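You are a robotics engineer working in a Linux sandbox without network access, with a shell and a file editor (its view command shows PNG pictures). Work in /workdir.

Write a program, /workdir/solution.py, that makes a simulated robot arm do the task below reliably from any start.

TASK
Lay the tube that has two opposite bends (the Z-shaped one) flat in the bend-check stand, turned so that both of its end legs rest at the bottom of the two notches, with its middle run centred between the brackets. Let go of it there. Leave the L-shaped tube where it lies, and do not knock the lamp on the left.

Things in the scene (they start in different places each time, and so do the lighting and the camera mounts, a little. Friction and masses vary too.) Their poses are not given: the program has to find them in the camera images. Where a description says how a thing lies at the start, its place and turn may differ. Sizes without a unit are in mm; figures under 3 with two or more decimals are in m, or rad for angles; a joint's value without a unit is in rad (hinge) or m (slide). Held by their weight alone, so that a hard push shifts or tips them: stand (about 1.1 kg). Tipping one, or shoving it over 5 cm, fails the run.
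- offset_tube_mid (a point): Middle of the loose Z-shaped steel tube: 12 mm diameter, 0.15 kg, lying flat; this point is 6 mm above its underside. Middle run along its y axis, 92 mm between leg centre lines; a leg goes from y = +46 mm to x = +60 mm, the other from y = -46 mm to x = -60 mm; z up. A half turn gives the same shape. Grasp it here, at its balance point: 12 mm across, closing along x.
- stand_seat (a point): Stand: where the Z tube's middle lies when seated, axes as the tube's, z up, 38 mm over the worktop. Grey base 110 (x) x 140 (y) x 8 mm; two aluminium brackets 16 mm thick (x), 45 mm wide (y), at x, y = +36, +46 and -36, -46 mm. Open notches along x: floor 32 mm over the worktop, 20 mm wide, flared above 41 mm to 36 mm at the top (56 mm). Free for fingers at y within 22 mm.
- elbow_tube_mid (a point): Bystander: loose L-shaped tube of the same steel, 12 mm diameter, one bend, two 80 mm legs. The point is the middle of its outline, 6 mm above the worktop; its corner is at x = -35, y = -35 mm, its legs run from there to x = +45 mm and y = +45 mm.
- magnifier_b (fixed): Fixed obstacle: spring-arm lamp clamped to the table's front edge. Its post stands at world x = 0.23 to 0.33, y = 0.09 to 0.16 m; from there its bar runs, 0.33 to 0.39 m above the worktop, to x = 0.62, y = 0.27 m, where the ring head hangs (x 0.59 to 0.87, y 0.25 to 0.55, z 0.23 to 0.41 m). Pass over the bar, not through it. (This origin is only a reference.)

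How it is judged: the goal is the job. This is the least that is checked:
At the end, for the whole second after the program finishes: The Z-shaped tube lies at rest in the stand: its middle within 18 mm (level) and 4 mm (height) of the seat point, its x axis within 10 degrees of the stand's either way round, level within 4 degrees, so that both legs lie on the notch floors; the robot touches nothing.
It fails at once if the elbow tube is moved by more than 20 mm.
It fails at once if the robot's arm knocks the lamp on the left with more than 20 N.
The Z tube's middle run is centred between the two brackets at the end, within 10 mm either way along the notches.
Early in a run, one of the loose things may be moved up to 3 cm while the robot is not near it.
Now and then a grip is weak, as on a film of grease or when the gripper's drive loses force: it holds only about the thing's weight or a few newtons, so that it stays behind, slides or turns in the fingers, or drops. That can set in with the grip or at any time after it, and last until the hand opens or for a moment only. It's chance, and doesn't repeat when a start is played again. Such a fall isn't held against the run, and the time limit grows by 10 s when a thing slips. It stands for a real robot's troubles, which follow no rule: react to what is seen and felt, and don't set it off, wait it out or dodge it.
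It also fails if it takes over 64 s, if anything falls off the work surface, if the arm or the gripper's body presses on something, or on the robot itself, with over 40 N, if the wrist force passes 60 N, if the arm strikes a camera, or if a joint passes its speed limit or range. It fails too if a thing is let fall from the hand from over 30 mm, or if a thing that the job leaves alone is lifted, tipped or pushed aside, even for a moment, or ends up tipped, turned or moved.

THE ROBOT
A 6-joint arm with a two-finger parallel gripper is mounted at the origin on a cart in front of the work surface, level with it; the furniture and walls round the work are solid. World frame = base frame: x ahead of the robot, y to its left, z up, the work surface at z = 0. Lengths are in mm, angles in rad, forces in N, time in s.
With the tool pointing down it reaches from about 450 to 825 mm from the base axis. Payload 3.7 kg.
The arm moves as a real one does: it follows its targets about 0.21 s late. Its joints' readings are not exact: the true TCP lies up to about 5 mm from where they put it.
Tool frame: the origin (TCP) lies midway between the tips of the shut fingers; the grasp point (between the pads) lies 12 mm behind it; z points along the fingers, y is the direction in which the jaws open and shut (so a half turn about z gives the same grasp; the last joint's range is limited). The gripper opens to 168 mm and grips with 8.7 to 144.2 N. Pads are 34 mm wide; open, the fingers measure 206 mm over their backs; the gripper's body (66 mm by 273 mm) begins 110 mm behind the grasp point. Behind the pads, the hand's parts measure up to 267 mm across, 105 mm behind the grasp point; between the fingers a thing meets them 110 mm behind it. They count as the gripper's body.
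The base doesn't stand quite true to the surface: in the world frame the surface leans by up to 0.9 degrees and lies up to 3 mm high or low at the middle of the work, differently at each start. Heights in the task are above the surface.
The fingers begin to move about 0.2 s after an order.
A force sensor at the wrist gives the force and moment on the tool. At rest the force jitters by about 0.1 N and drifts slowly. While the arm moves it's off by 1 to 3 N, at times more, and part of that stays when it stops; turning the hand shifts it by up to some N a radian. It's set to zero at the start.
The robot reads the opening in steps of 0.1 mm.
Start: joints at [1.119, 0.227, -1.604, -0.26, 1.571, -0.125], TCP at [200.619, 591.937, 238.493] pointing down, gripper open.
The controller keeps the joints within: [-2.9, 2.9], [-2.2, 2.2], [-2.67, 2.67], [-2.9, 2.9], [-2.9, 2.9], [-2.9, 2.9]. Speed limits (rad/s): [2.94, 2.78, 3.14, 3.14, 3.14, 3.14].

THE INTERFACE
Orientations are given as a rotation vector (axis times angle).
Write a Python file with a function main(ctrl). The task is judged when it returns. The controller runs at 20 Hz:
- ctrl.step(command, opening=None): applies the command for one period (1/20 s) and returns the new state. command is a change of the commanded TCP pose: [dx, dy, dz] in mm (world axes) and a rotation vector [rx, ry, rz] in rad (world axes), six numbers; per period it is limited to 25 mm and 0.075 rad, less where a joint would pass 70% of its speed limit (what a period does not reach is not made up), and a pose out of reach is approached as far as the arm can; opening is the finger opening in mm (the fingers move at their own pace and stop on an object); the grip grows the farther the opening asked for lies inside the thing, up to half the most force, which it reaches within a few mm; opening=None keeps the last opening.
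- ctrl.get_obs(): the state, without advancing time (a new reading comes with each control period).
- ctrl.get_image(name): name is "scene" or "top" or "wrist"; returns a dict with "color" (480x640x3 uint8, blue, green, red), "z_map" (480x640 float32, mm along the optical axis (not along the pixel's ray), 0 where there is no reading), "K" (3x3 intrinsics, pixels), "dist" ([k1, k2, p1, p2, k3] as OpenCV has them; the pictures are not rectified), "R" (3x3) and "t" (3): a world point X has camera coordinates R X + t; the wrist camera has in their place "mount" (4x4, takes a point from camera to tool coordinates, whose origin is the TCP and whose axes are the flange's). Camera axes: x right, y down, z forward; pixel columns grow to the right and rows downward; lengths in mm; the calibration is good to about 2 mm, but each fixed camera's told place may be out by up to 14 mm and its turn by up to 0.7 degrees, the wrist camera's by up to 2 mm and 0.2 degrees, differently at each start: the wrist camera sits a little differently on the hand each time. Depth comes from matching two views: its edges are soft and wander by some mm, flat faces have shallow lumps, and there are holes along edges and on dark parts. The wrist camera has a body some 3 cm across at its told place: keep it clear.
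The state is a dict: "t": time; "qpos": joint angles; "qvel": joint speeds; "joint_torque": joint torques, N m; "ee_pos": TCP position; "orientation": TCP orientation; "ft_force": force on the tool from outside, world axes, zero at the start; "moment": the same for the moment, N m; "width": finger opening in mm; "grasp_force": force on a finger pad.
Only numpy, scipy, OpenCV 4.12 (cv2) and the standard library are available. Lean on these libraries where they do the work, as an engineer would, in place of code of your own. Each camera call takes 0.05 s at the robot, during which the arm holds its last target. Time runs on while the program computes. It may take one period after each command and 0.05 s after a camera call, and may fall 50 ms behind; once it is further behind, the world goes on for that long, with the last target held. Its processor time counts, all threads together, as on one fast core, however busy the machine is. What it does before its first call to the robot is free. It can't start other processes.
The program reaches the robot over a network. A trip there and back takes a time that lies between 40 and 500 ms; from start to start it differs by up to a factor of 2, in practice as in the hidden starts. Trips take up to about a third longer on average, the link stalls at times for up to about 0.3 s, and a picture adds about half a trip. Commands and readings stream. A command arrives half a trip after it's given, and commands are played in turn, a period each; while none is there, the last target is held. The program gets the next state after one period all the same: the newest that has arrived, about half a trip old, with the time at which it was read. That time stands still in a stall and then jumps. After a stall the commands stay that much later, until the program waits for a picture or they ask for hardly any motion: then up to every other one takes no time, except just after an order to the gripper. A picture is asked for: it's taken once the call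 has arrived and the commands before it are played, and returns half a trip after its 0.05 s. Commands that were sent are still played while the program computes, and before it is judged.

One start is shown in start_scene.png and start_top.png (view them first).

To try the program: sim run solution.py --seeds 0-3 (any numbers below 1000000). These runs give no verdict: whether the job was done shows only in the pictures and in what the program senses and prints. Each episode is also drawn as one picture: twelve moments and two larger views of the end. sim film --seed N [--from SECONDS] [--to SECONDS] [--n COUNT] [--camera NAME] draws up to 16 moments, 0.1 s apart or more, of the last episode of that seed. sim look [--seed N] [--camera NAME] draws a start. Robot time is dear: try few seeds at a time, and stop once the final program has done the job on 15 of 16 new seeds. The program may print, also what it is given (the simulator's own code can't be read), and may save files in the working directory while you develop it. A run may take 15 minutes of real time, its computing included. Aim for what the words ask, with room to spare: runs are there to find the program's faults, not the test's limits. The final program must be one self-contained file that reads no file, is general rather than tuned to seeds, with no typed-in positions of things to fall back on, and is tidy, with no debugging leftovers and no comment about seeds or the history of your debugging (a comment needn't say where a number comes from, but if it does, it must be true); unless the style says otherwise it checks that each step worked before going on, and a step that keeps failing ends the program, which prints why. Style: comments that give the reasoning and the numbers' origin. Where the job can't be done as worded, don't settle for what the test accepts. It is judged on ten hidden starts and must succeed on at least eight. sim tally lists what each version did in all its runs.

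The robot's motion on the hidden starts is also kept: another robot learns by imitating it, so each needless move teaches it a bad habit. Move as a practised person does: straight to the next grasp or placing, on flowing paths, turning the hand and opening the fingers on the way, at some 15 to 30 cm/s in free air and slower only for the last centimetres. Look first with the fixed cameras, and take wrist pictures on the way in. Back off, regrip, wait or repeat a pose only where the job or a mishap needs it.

View /workdir/start_scene.png

View /workdir/start_top.png

```bash
cd /workdir; ls -la; sim --help; sim run --help; sim look --help; sim film --help; nproc; python3 -c "import numpy, scipy, cv2; print(numpy.__version__, scipy.__version__)"; python3 -c "import matplotlib"
```

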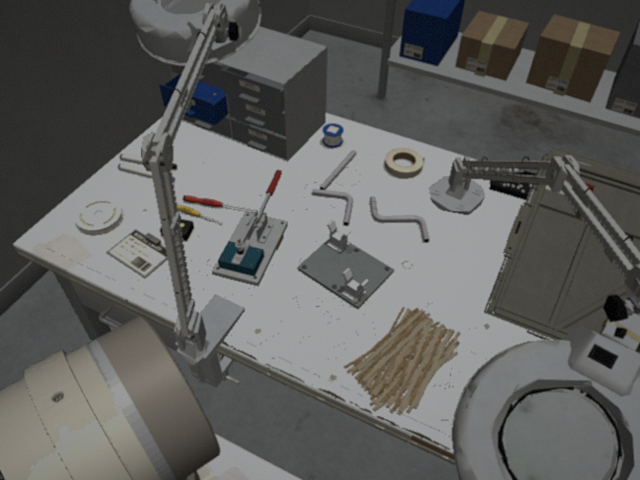

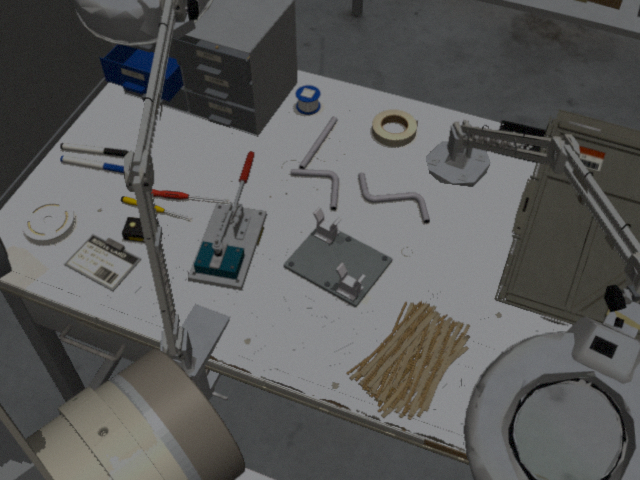

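```text
total 940
drwxr-xr-x  3 agent agent   4096 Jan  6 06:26 .
drwxr-xr-x 23 root  root    4096 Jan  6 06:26 ..
drwxr-xr-x  2 agent agent   4096 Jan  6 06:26 pics
-rw-r--r--  1 agent agent 454735 Jan  1  1970 start_scene.png
-rw-r--r--  1 agent agent 491361 Jan  1  1970 start_top.png
usage: sim [-h] {run,look,film,tally} ...

positional arguments:
  {run,look,film,tally}

options:
  -h, --help            show this help message and exit
usage: sim run [-h] [--seeds SEEDS] [--film] program

positional arguments:
  program

options:
  -h, --help     show this help message and exit
  --seeds SEEDS
  --film
usage: sim look [-h] [--seed SEED] [--camera CAMERA]

options:
  -h, --help       show this help message and exit
  --seed SEED
  --camera CAMERA
usage: sim film [-h] [--seed SEED] [--from START] [--to STOP] [--n N]
                [--camera CAMERA]

options:
  -h, --help       show this help message and exit
  --seed SEED
  --from START
  --to STOP
  --n N
  --camera CAMERA
4
2.3.5 1.16.1
Traceback (most recent call last):
  File "<string>", line 1, in <module>
    import matplotlib
ModuleNotFoundError: No module named 'matplotlib'
```

```bash
cd /workdir; mkdir -p dev; cat > dev/grab.py <<'E'
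import pickle, numpy as np, time, os, glob
def main(ctrl):
    d={'obs':ctrl.get_obs()}
    print(d['obs'])
    for n in ('scene','top','wrist'):
        d[n]=ctrl.get_image(n); print(n, ctrl.get_obs()['t'])
    for i in range(5):
        print(ctrl.step([0]*6)['t'])
    k=len(glob.glob('/workdir/dev/g_*.pkl'))
    pickle.dump(d,open('/workdir/dev/g_%d.pkl'%k,'wb'))
    for n in ('scene','top','wrist'):
        print(n,{k:v for k,v in d[n].items() if k not in('color','z_map')})
E
sim run dev/grab.py --seeds 0; ls dev pics
```

```text
seed 0: ran (2.8 s)
  peaks (forces smoothed over 0.04 s; joint_speed as a share of its limit): {'wrist_N': 0.04, 'joint_speed': 0.0}
  printed:
    {'t': 0.0, 'qpos': array([ 1.11889888,  0.22723579, -1.60423012, -0.25952504,  1.57080314,
           -0.12510659]), 'qvel': array([ 0.00177653, -0.00082119, -0.00334885, -0.00151766, -0.00285068,
           -0.00017228]), 'joint_torque': array([-9.34879101e-02, -4.52239421e+01,  3.68789847e+01, -8.75025243e+00,
           -2.55183640e-02,  4.36863019e-03]), 'ee_pos': array([200.52905214, 591.75157611, 237.97298264]), 'orientation': array([ 2.55277483e+00,  1.83017822e+00, -1.58525920e-03]), 'ft_force': array([0., 0., 0.]), 'moment': array([-4.58963862e-05, -6.45776816e-04,  3.90637112e-04]), 'grasp_force': 0.0, 'width': 168.046}
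    scene 0.2583
    top 0.6417
    wrist 1.025
    1.0417
    1.0917
    1.125
    1.175
    1.2833
    scene {'K': array([[558.53538128,   0.        , 325.20797194],
           [  0.        , 558.53538128, 245.50137813],
           [  0.        ,   0.        ,   1.        ]]), 'dist': array([-0.05218773,  0.        ,  0.        ,  0.        ,  0.        ]), 'R': array([[ 0.40478848, -0.91364824, -0.03732541],
           [-0.68304397, -0.27497733, -0.67663757],
           [ 0.60794508,  0.29938999, -0.73536958]]), 't': array([-205.47610317,  371.23729771,  721.5454424 ])}
    top {'K': array([[776.28252833,   0.        , 309.93459425],
           [  0.        , 776.28252833, 236.24476423],
           [  0.        ,   0.        ,   1.        ]]), 'dist': array([-0.12252572,  0.        ,  0.        ,  0.        ,  0.        ]), 'R': array([[ 0.38186412, -0.92419888, -0.00601838],
           [-0.72379566, -0.29499871, -0.62377528],
           [ 0.574717  ,  0.24255347, -0.78158056]]), 't': array([-180.53647703,  432.74683781,  940.16788437])}
    wrist {'K': array([[499.00923877,   0.        , 316.76278842],
           [  0.        , 499.00923877, 237.83171646],
           [  0.        ,   0.        ,   1.        ]]), 'dist': array([-0.08760381,  0.        ,  0.        ,  0.        ,  0.        ]), 'mount': array([[ 5.29706602e-05, -9.61465834e-01, -2.74924438e-01,
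             9.45137996e+01],
           [ 9.99999832e-01, -1.07669352e-04,  5.69214785e-04,
            -5.07723045e+00],
           [-5.76881504e-04, -2.74924422e-01,  9.61465667e-01,
            -2.20529930e+02],
           [ 0.00000000e+00,  0.00000000e+00,  0.00000000e+00,
             1.00000000e+00]])}
seed 0 drawn, picture: /workdir/pics/film_1_0.png
1 run
dev:
g_0.pkl
grab.py

pics:
film_1_0.png
```

View /workdir/pics/film_1_0.png

```bash
cd /workdir; sim run dev/grab.py --seeds 1-5 | grep -E "seed|^    (scene|top|wrist) [0-9]"; cat > dev/view.py <<'E'
import pickle,sys,numpy as np,cv2
def cloud(im):
    v,u=np.mgrid[:480,:640]
    p=cv2.undistortPoints(np.stack([u,v],-1).reshape(-1,1,2).astype(np.float32),im['K'],im['dist']).reshape(480,640,2)
    z=im['z_map']; P=np.dstack([p*z[...,None],z])
    return (P-im['t'])@im['R']
def ortho(im,z,x0=250,x1=950,y0=-500,y1=400,s=1):
    X,Y=np.meshgrid(np.arange(x1,x0,-1/s),np.arange(y1,y0,-1/s),indexing='ij')
    P=np.stack([X,Y,np.full_like(X,z)],-1).reshape(-1,3)
    uv=cv2.projectPoints(P,cv2.Rodrigues(im['R'])[0],im['t'],im['K'],im['dist'])[0].reshape(*X.shape,2).astype(np.float32)
    return uv
if __name__=='__main__':
  rows=[]
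  for k in range(6):
    d=pickle.load(open(f'dev/g_{k}.pkl','rb'))
    im=d['top'];print(-im['R'].T@im['t'],-d['scene']['R'].T@d['scene']['t'])
    uv=ortho(im,0,300,900,-450,200)
    rows.append(cv2.remap(im['color'],uv,None,cv2.INTER_LINEAR))
  cv2.imwrite('dev/o.png',np.vstack([np.hstack(rows[:3]),np.hstack(rows[3:])]))
  d=pickle.load(open('dev/g_0.pkl','rb'))
  out=[]
  for n in('scene','top'):
    W=cloud(d[n]); h=np.clip((W[...,2]+15)*255/75,0,255).astype(np.uint8); c=cv2.applyColorMap(h,cv2.COLORMAP_TURBO); c[d[n]['z_map']==0]=0
    out.append(np.hstack([cv2.resize(a[120:340,240:500],None,fx=3,fy=3,interpolation=cv2.INTER_NEAREST) for a in (d[n]['color'],c)]))
  cv2.imwrite('dev/h.png',np.vstack(out))
E
python3 dev/view.py
```

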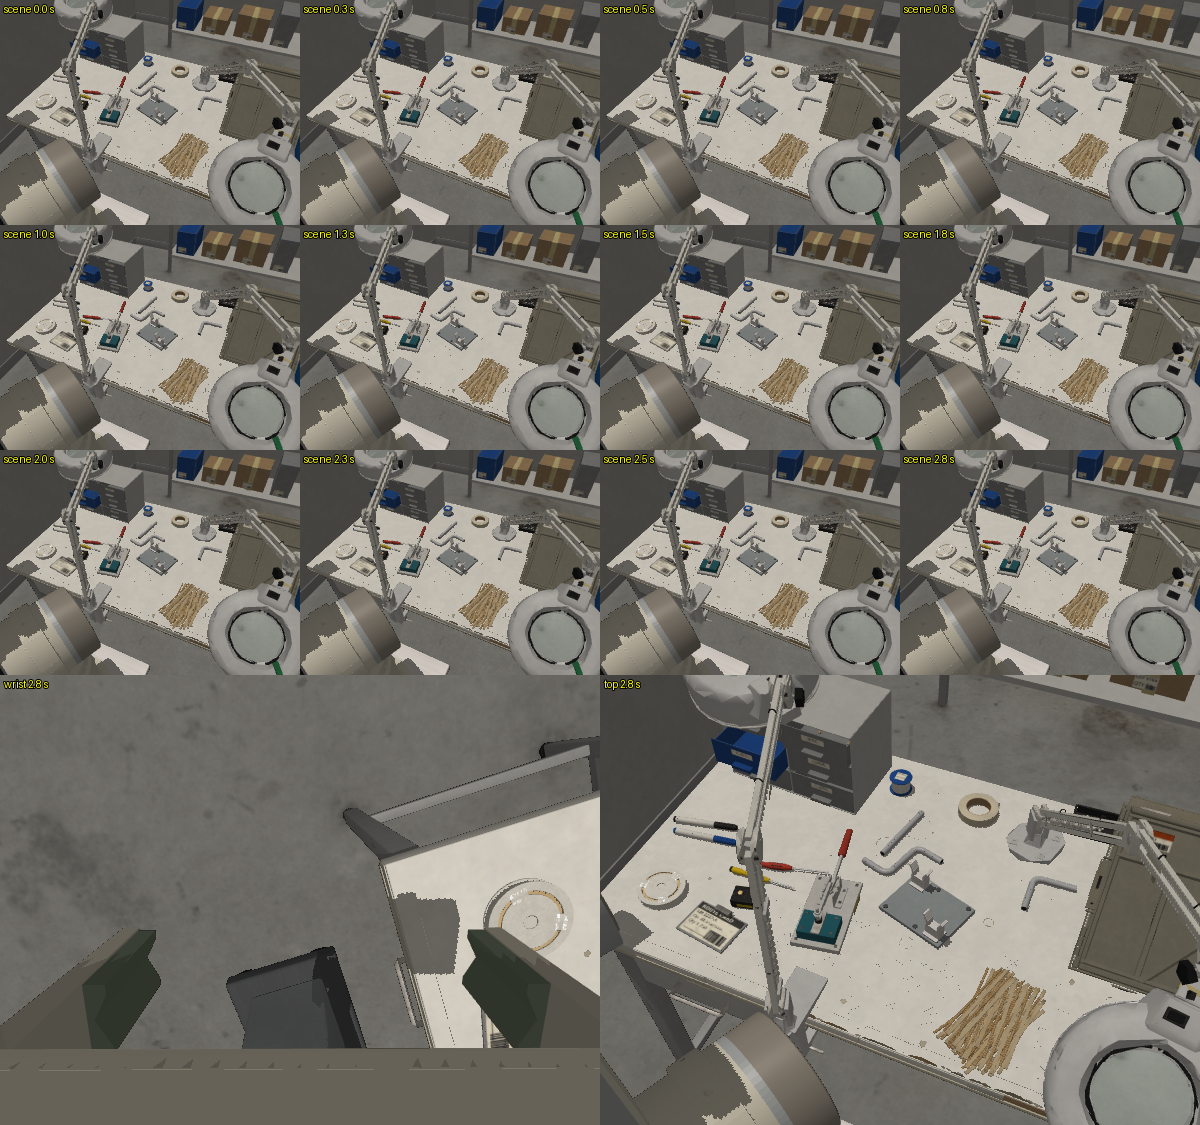

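```text
seed 1: ran (2.28 s)
    scene 0.1667
    top 0.3583
    wrist 0.5667
seed 2: ran (2.33 s)
    scene 0.2417
    top 0.45
    wrist 0.6333
seed 3: ran (2.49 s)
    scene 0.2083
    top 0.4833
    wrist 0.725
seed 4: ran (2.68 s)
    scene 0.2417
    top 0.6083
    wrist 0.925
seed 5: ran (2.76 s)
    scene 0.4
    top 0.7417
    wrist 1.0167
seed 1 drawn, picture: /workdir/pics/film_6_1.png
seed 2 drawn, picture: /workdir/pics/film_6_2.png
seed 3 drawn, picture: /workdir/pics/film_6_3.png
seed 4 drawn, picture: /workdir/pics/film_6_4.png
seed 5 drawn, picture: /workdir/pics/film_6_5.png
[-158.16978356 -267.23283543 1003.66718947] [-101.91424477 -301.67452116  774.12618844]
[-156.16612639 -265.69615461 1001.84047679] [ -72.880795   -273.84435011  777.39701341]
[-177.97241738 -288.55498114 1024.34425662] [-111.38534374 -297.08611731  768.87099011]
[-176.06819599 -282.17977769 1008.64747494] [-108.68775786 -278.90698884  765.70485544]
[-155.99004758 -266.84810264  995.91931711] [ -84.46848272 -265.06080937  807.59411462]
[-187.50235345 -283.82222098 1013.20977907] [ -91.18496275 -272.4022714   767.37912339]
```

View /workdir/dev/o.png

View /workdir/dev/h.png

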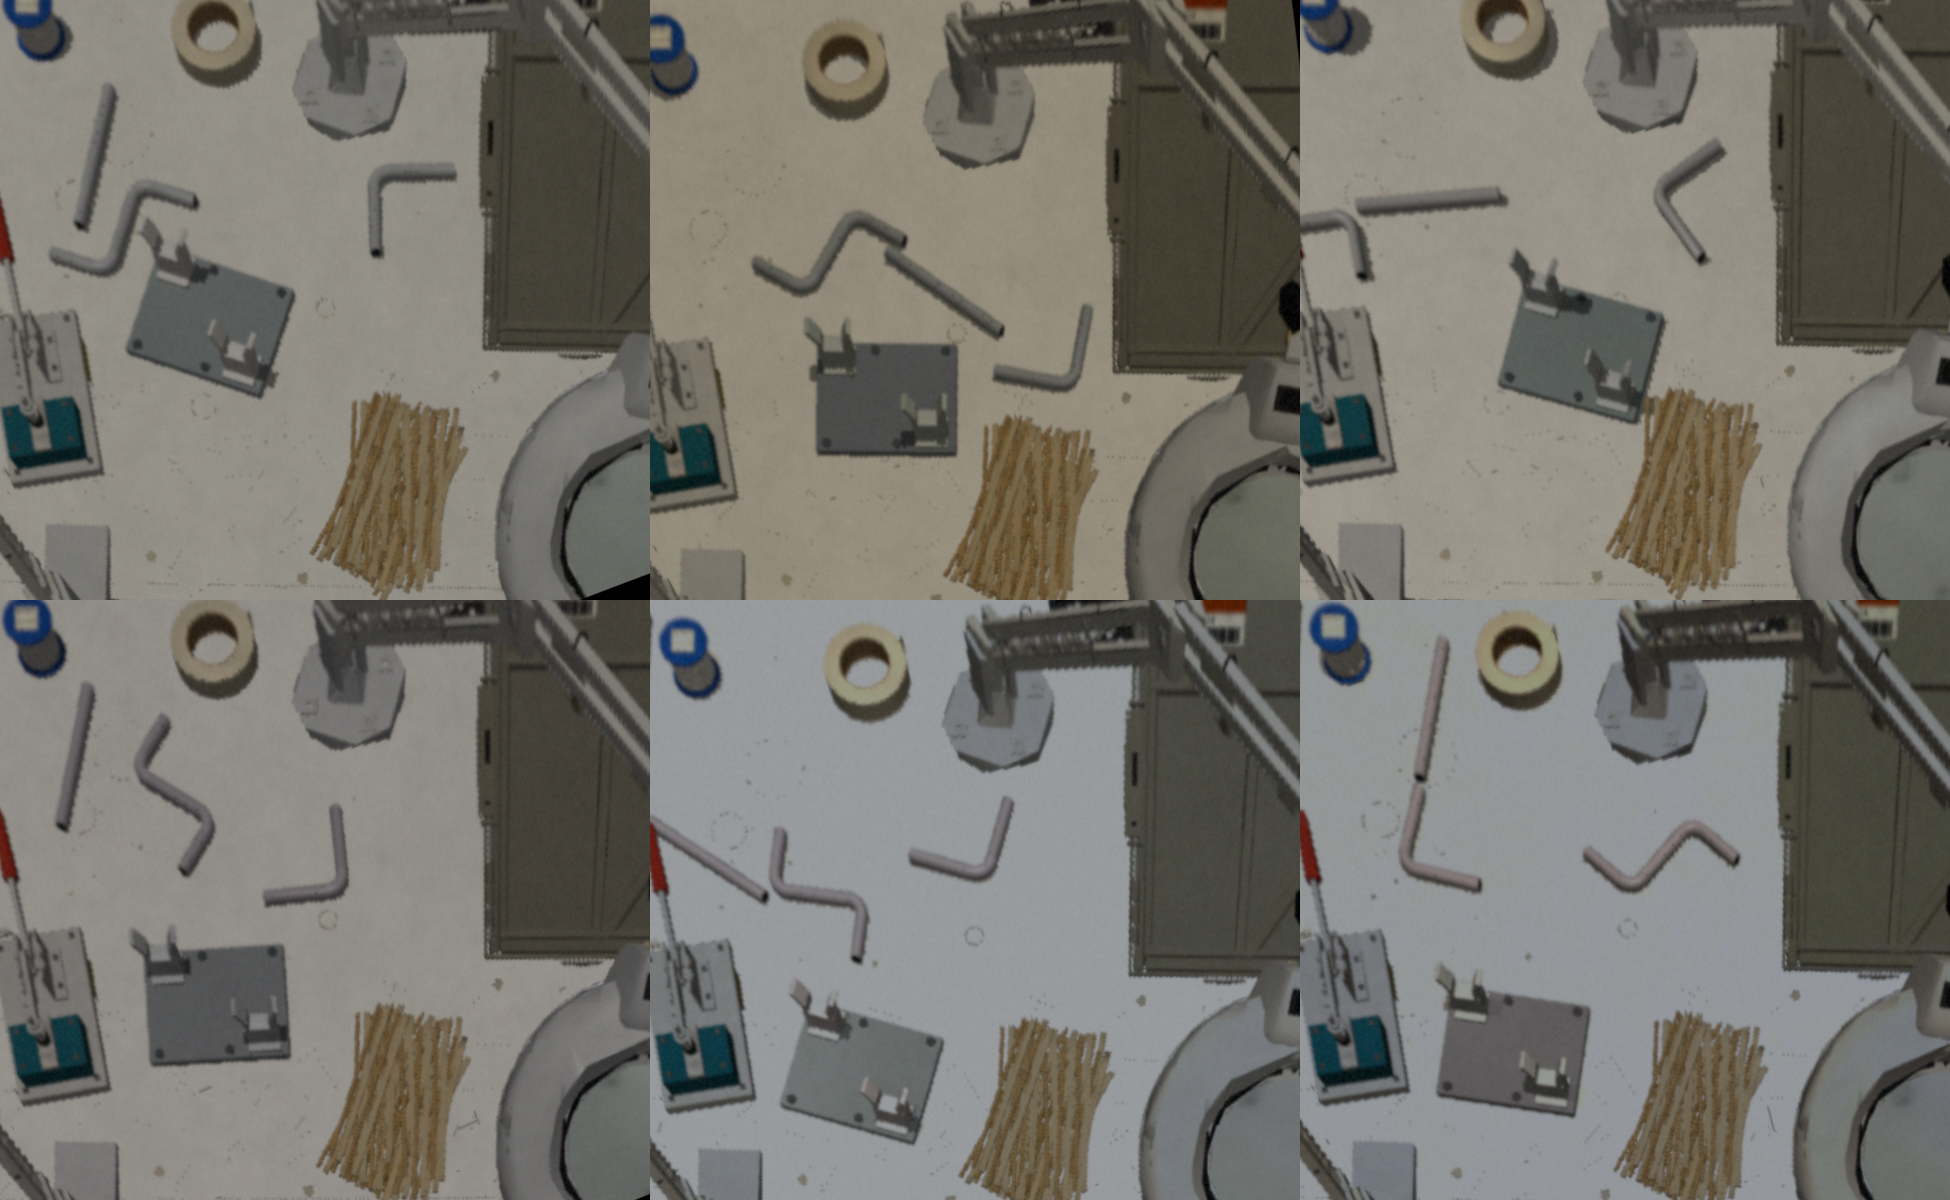

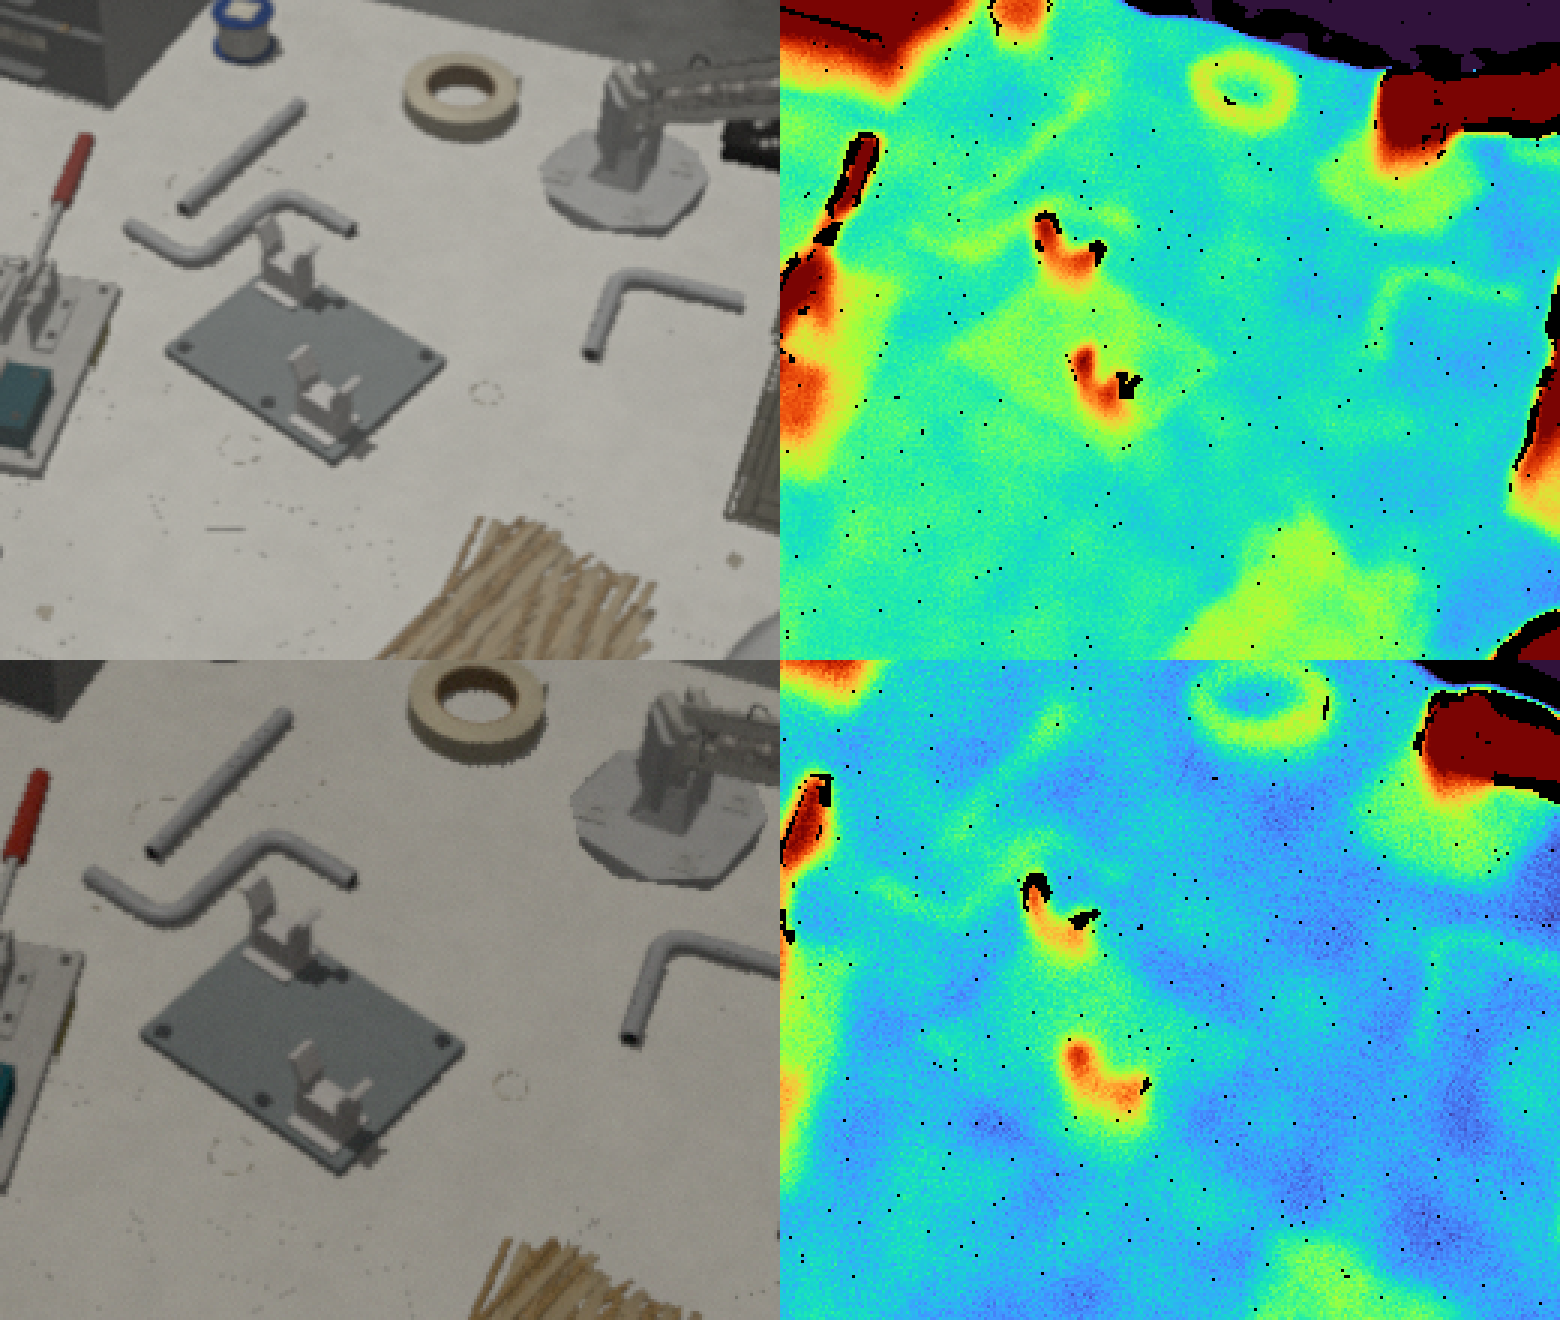

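```bash
cd /workdir; cat > dev/hm.py <<'E'
import sys; sys.path.insert(0,'dev')
from view import *
out=[]
for k in (0,2):
    d=pickle.load(open(f'dev/g_{k}.pkl','rb'))
    H=np.full((330,500),-100.)
    for n in('scene','top'):
        W=cloud(d[n])[d[n]['z_map']>0]
        i=((1100-W[:,0])/4).astype(int); j=((900-W[:,1])/4).astype(int)
        ok=(i>=0)&(i<330)&(j>=0)&(j<500)
        np.maximum.at(H,(i[ok],j[ok]),W[ok,2])
    c=cv2.applyColorMap(np.clip((H+20)*255/500,0,255).astype(np.uint8),cv2.COLORMAP_TURBO); c[H<=-100]=0
    c=cv2.resize(c,None,fx=2.5,fy=2.5,interpolation=0)
    for x in range(-200,1101,100):
        r=int((1100-x)/1.6); cv2.line(c,(0,r),(1250,r),(90,90,90),1); cv2.putText(c,str(x),(0,r),0,.4,(255,255,255))
    for y in range(-1000,901,100):
        r=int((900-y)/1.6); cv2.line(c,(r,0),(r,825),(90,90,90),1); cv2.putText(c,str(y),(r,12),0,.4,(255,255,255))
    out.append(c)
cv2.imwrite('dev/h.png',np.vstack(out))
E
python3 dev/hm.py; sim look --seed 2 --camera top; sim look --seed 2 --camera side
```

View /workdir/dev/h.png

```text
picture: /workdir/pics/look_1.png
refused: cameras: scene, top, wrist
```

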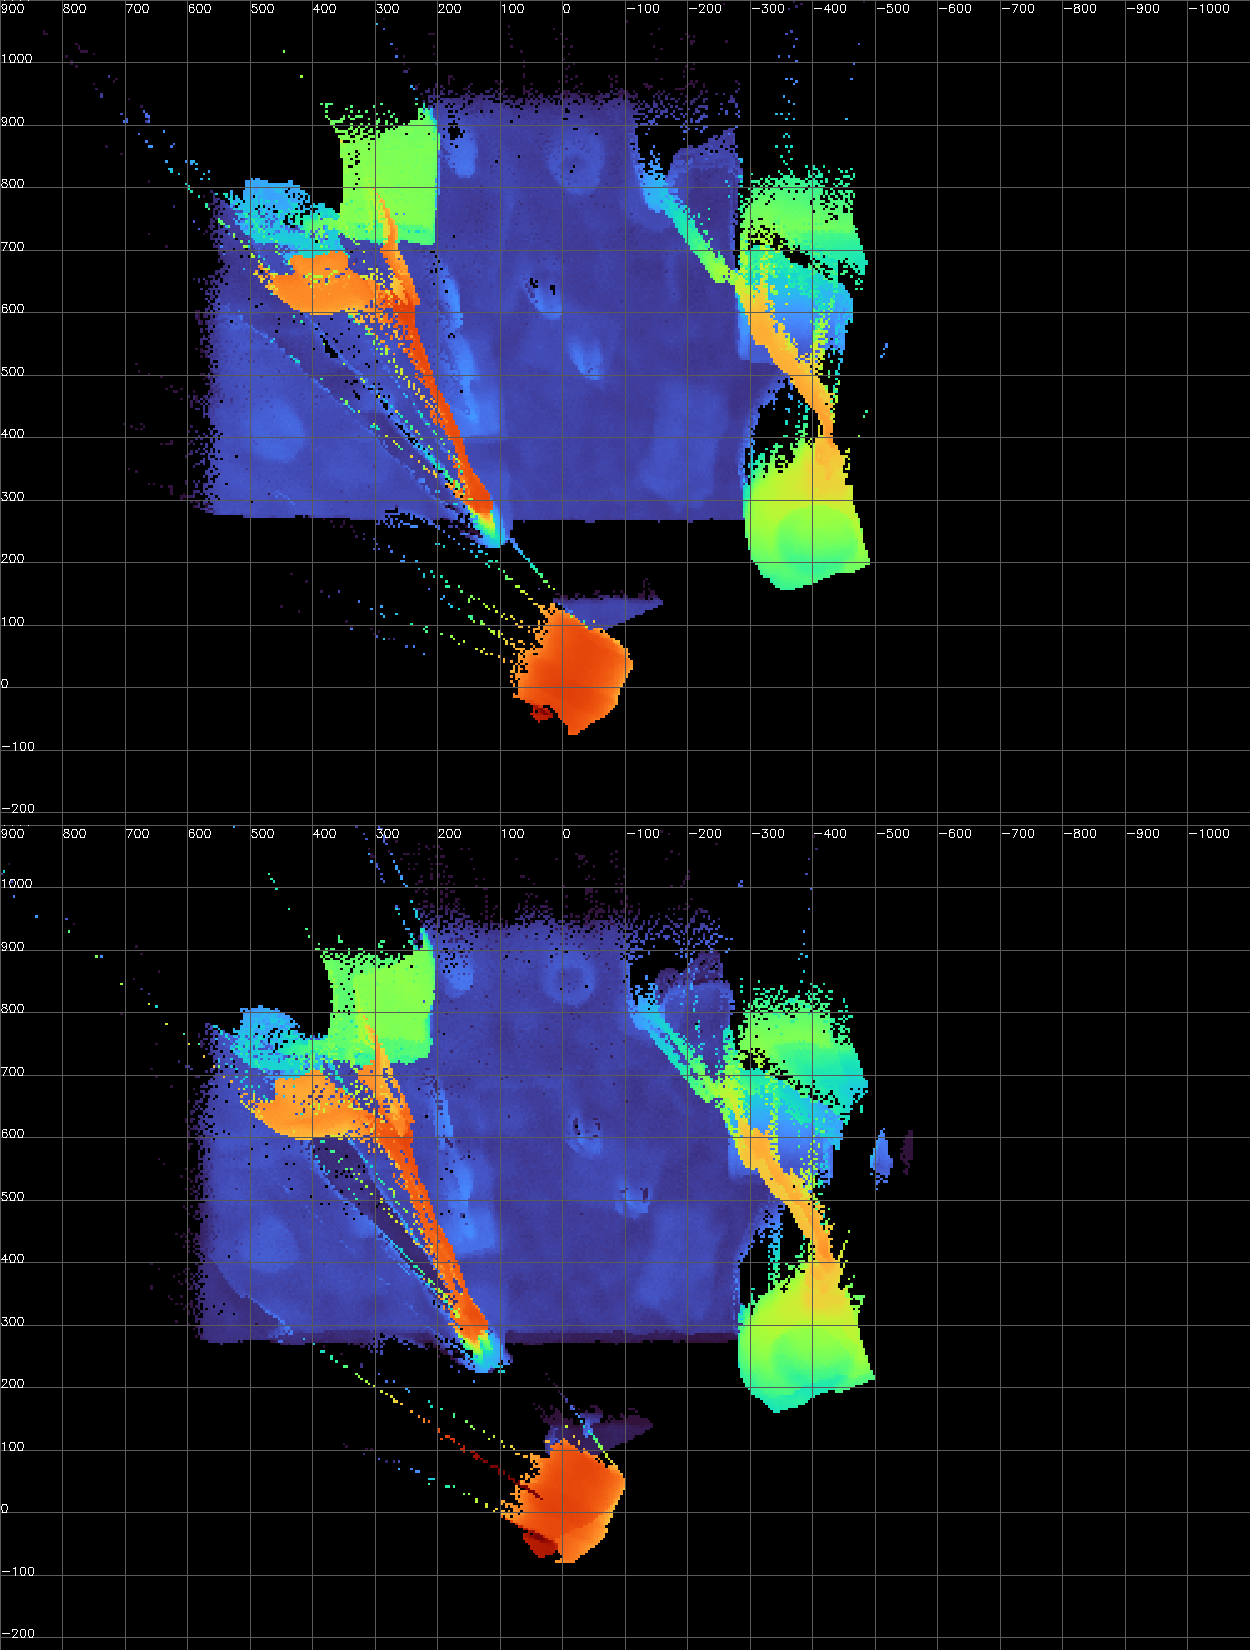

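View /workdir/pics/look_1.png

```bash
cd /workdir; for s in $(seq 6 29); do sim look --seed $s --camera top; done | tail -3; python3 - <<'E'
import cv2,numpy as np
ims=[cv2.imread(f'pics/look_{i}.png') for i in range(2,26)]
print(ims[0].shape)
h,w=ims[0].shape[:2]
ims=[cv2.resize(i,(640,480))[70:330,170:520] for i in ims]
cv2.imwrite('dev/h.png',np.vstack([np.hstack(ims[i:i+5]+[ims[0]*0]*(5-len(ims[i:i+5]))) for i in range(0,24,5)]))
E
```

View /workdir/dev/h.png

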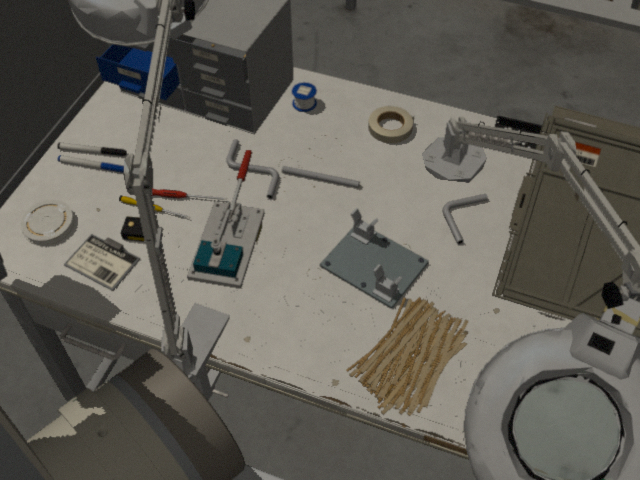

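```text
picture: /workdir/pics/look_24.png
picture: /workdir/pics/look_25.png
picture: /workdir/pics/look_26.png
[ WARN:0@0.025] global loadsave.cpp:275 findDecoder imread_('pics/look_2.png'): can't open/read file: check file path/integrity
Traceback (most recent call last):
  File "<stdin>", line 3, in <module>
AttributeError: 'NoneType' object has no attribute 'shape'
```

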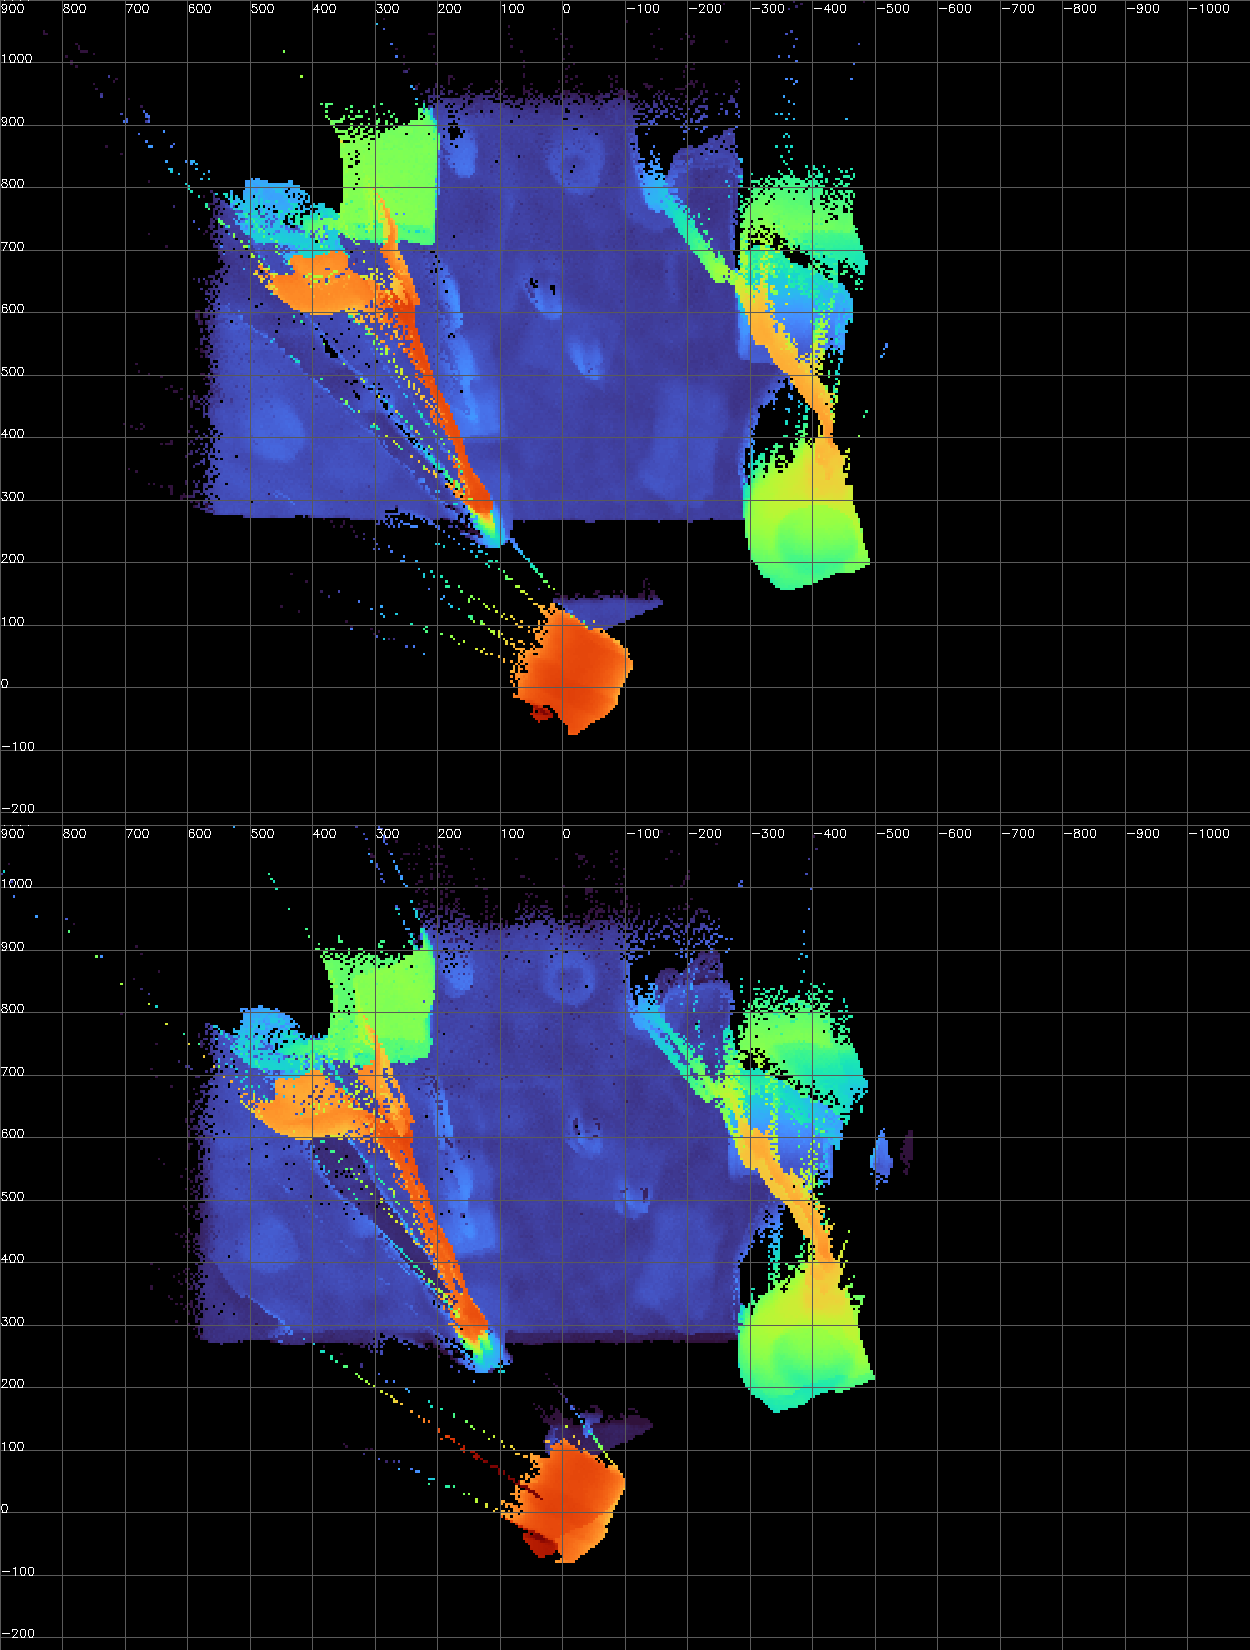

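```bash
cd /workdir; python3 - <<'E'
import cv2,numpy as np
ims=[cv2.imread(f'pics/look_{i}.png') for i in range(3,27)]
ims=[cv2.resize(i,(640,480))[70:330,170:520].copy() for i in ims]
for k,i in enumerate(ims): cv2.putText(i,str(k+6),(5,250),0,.7,(0,255,255),2)
cv2.imwrite('dev/h.png',np.vstack([np.hstack(ims[i:i+5]+[ims[0]*0]*(5-len(ims[i:i+5]))) for i in range(0,24,5)]))
E
```

View /workdir/dev/h.png

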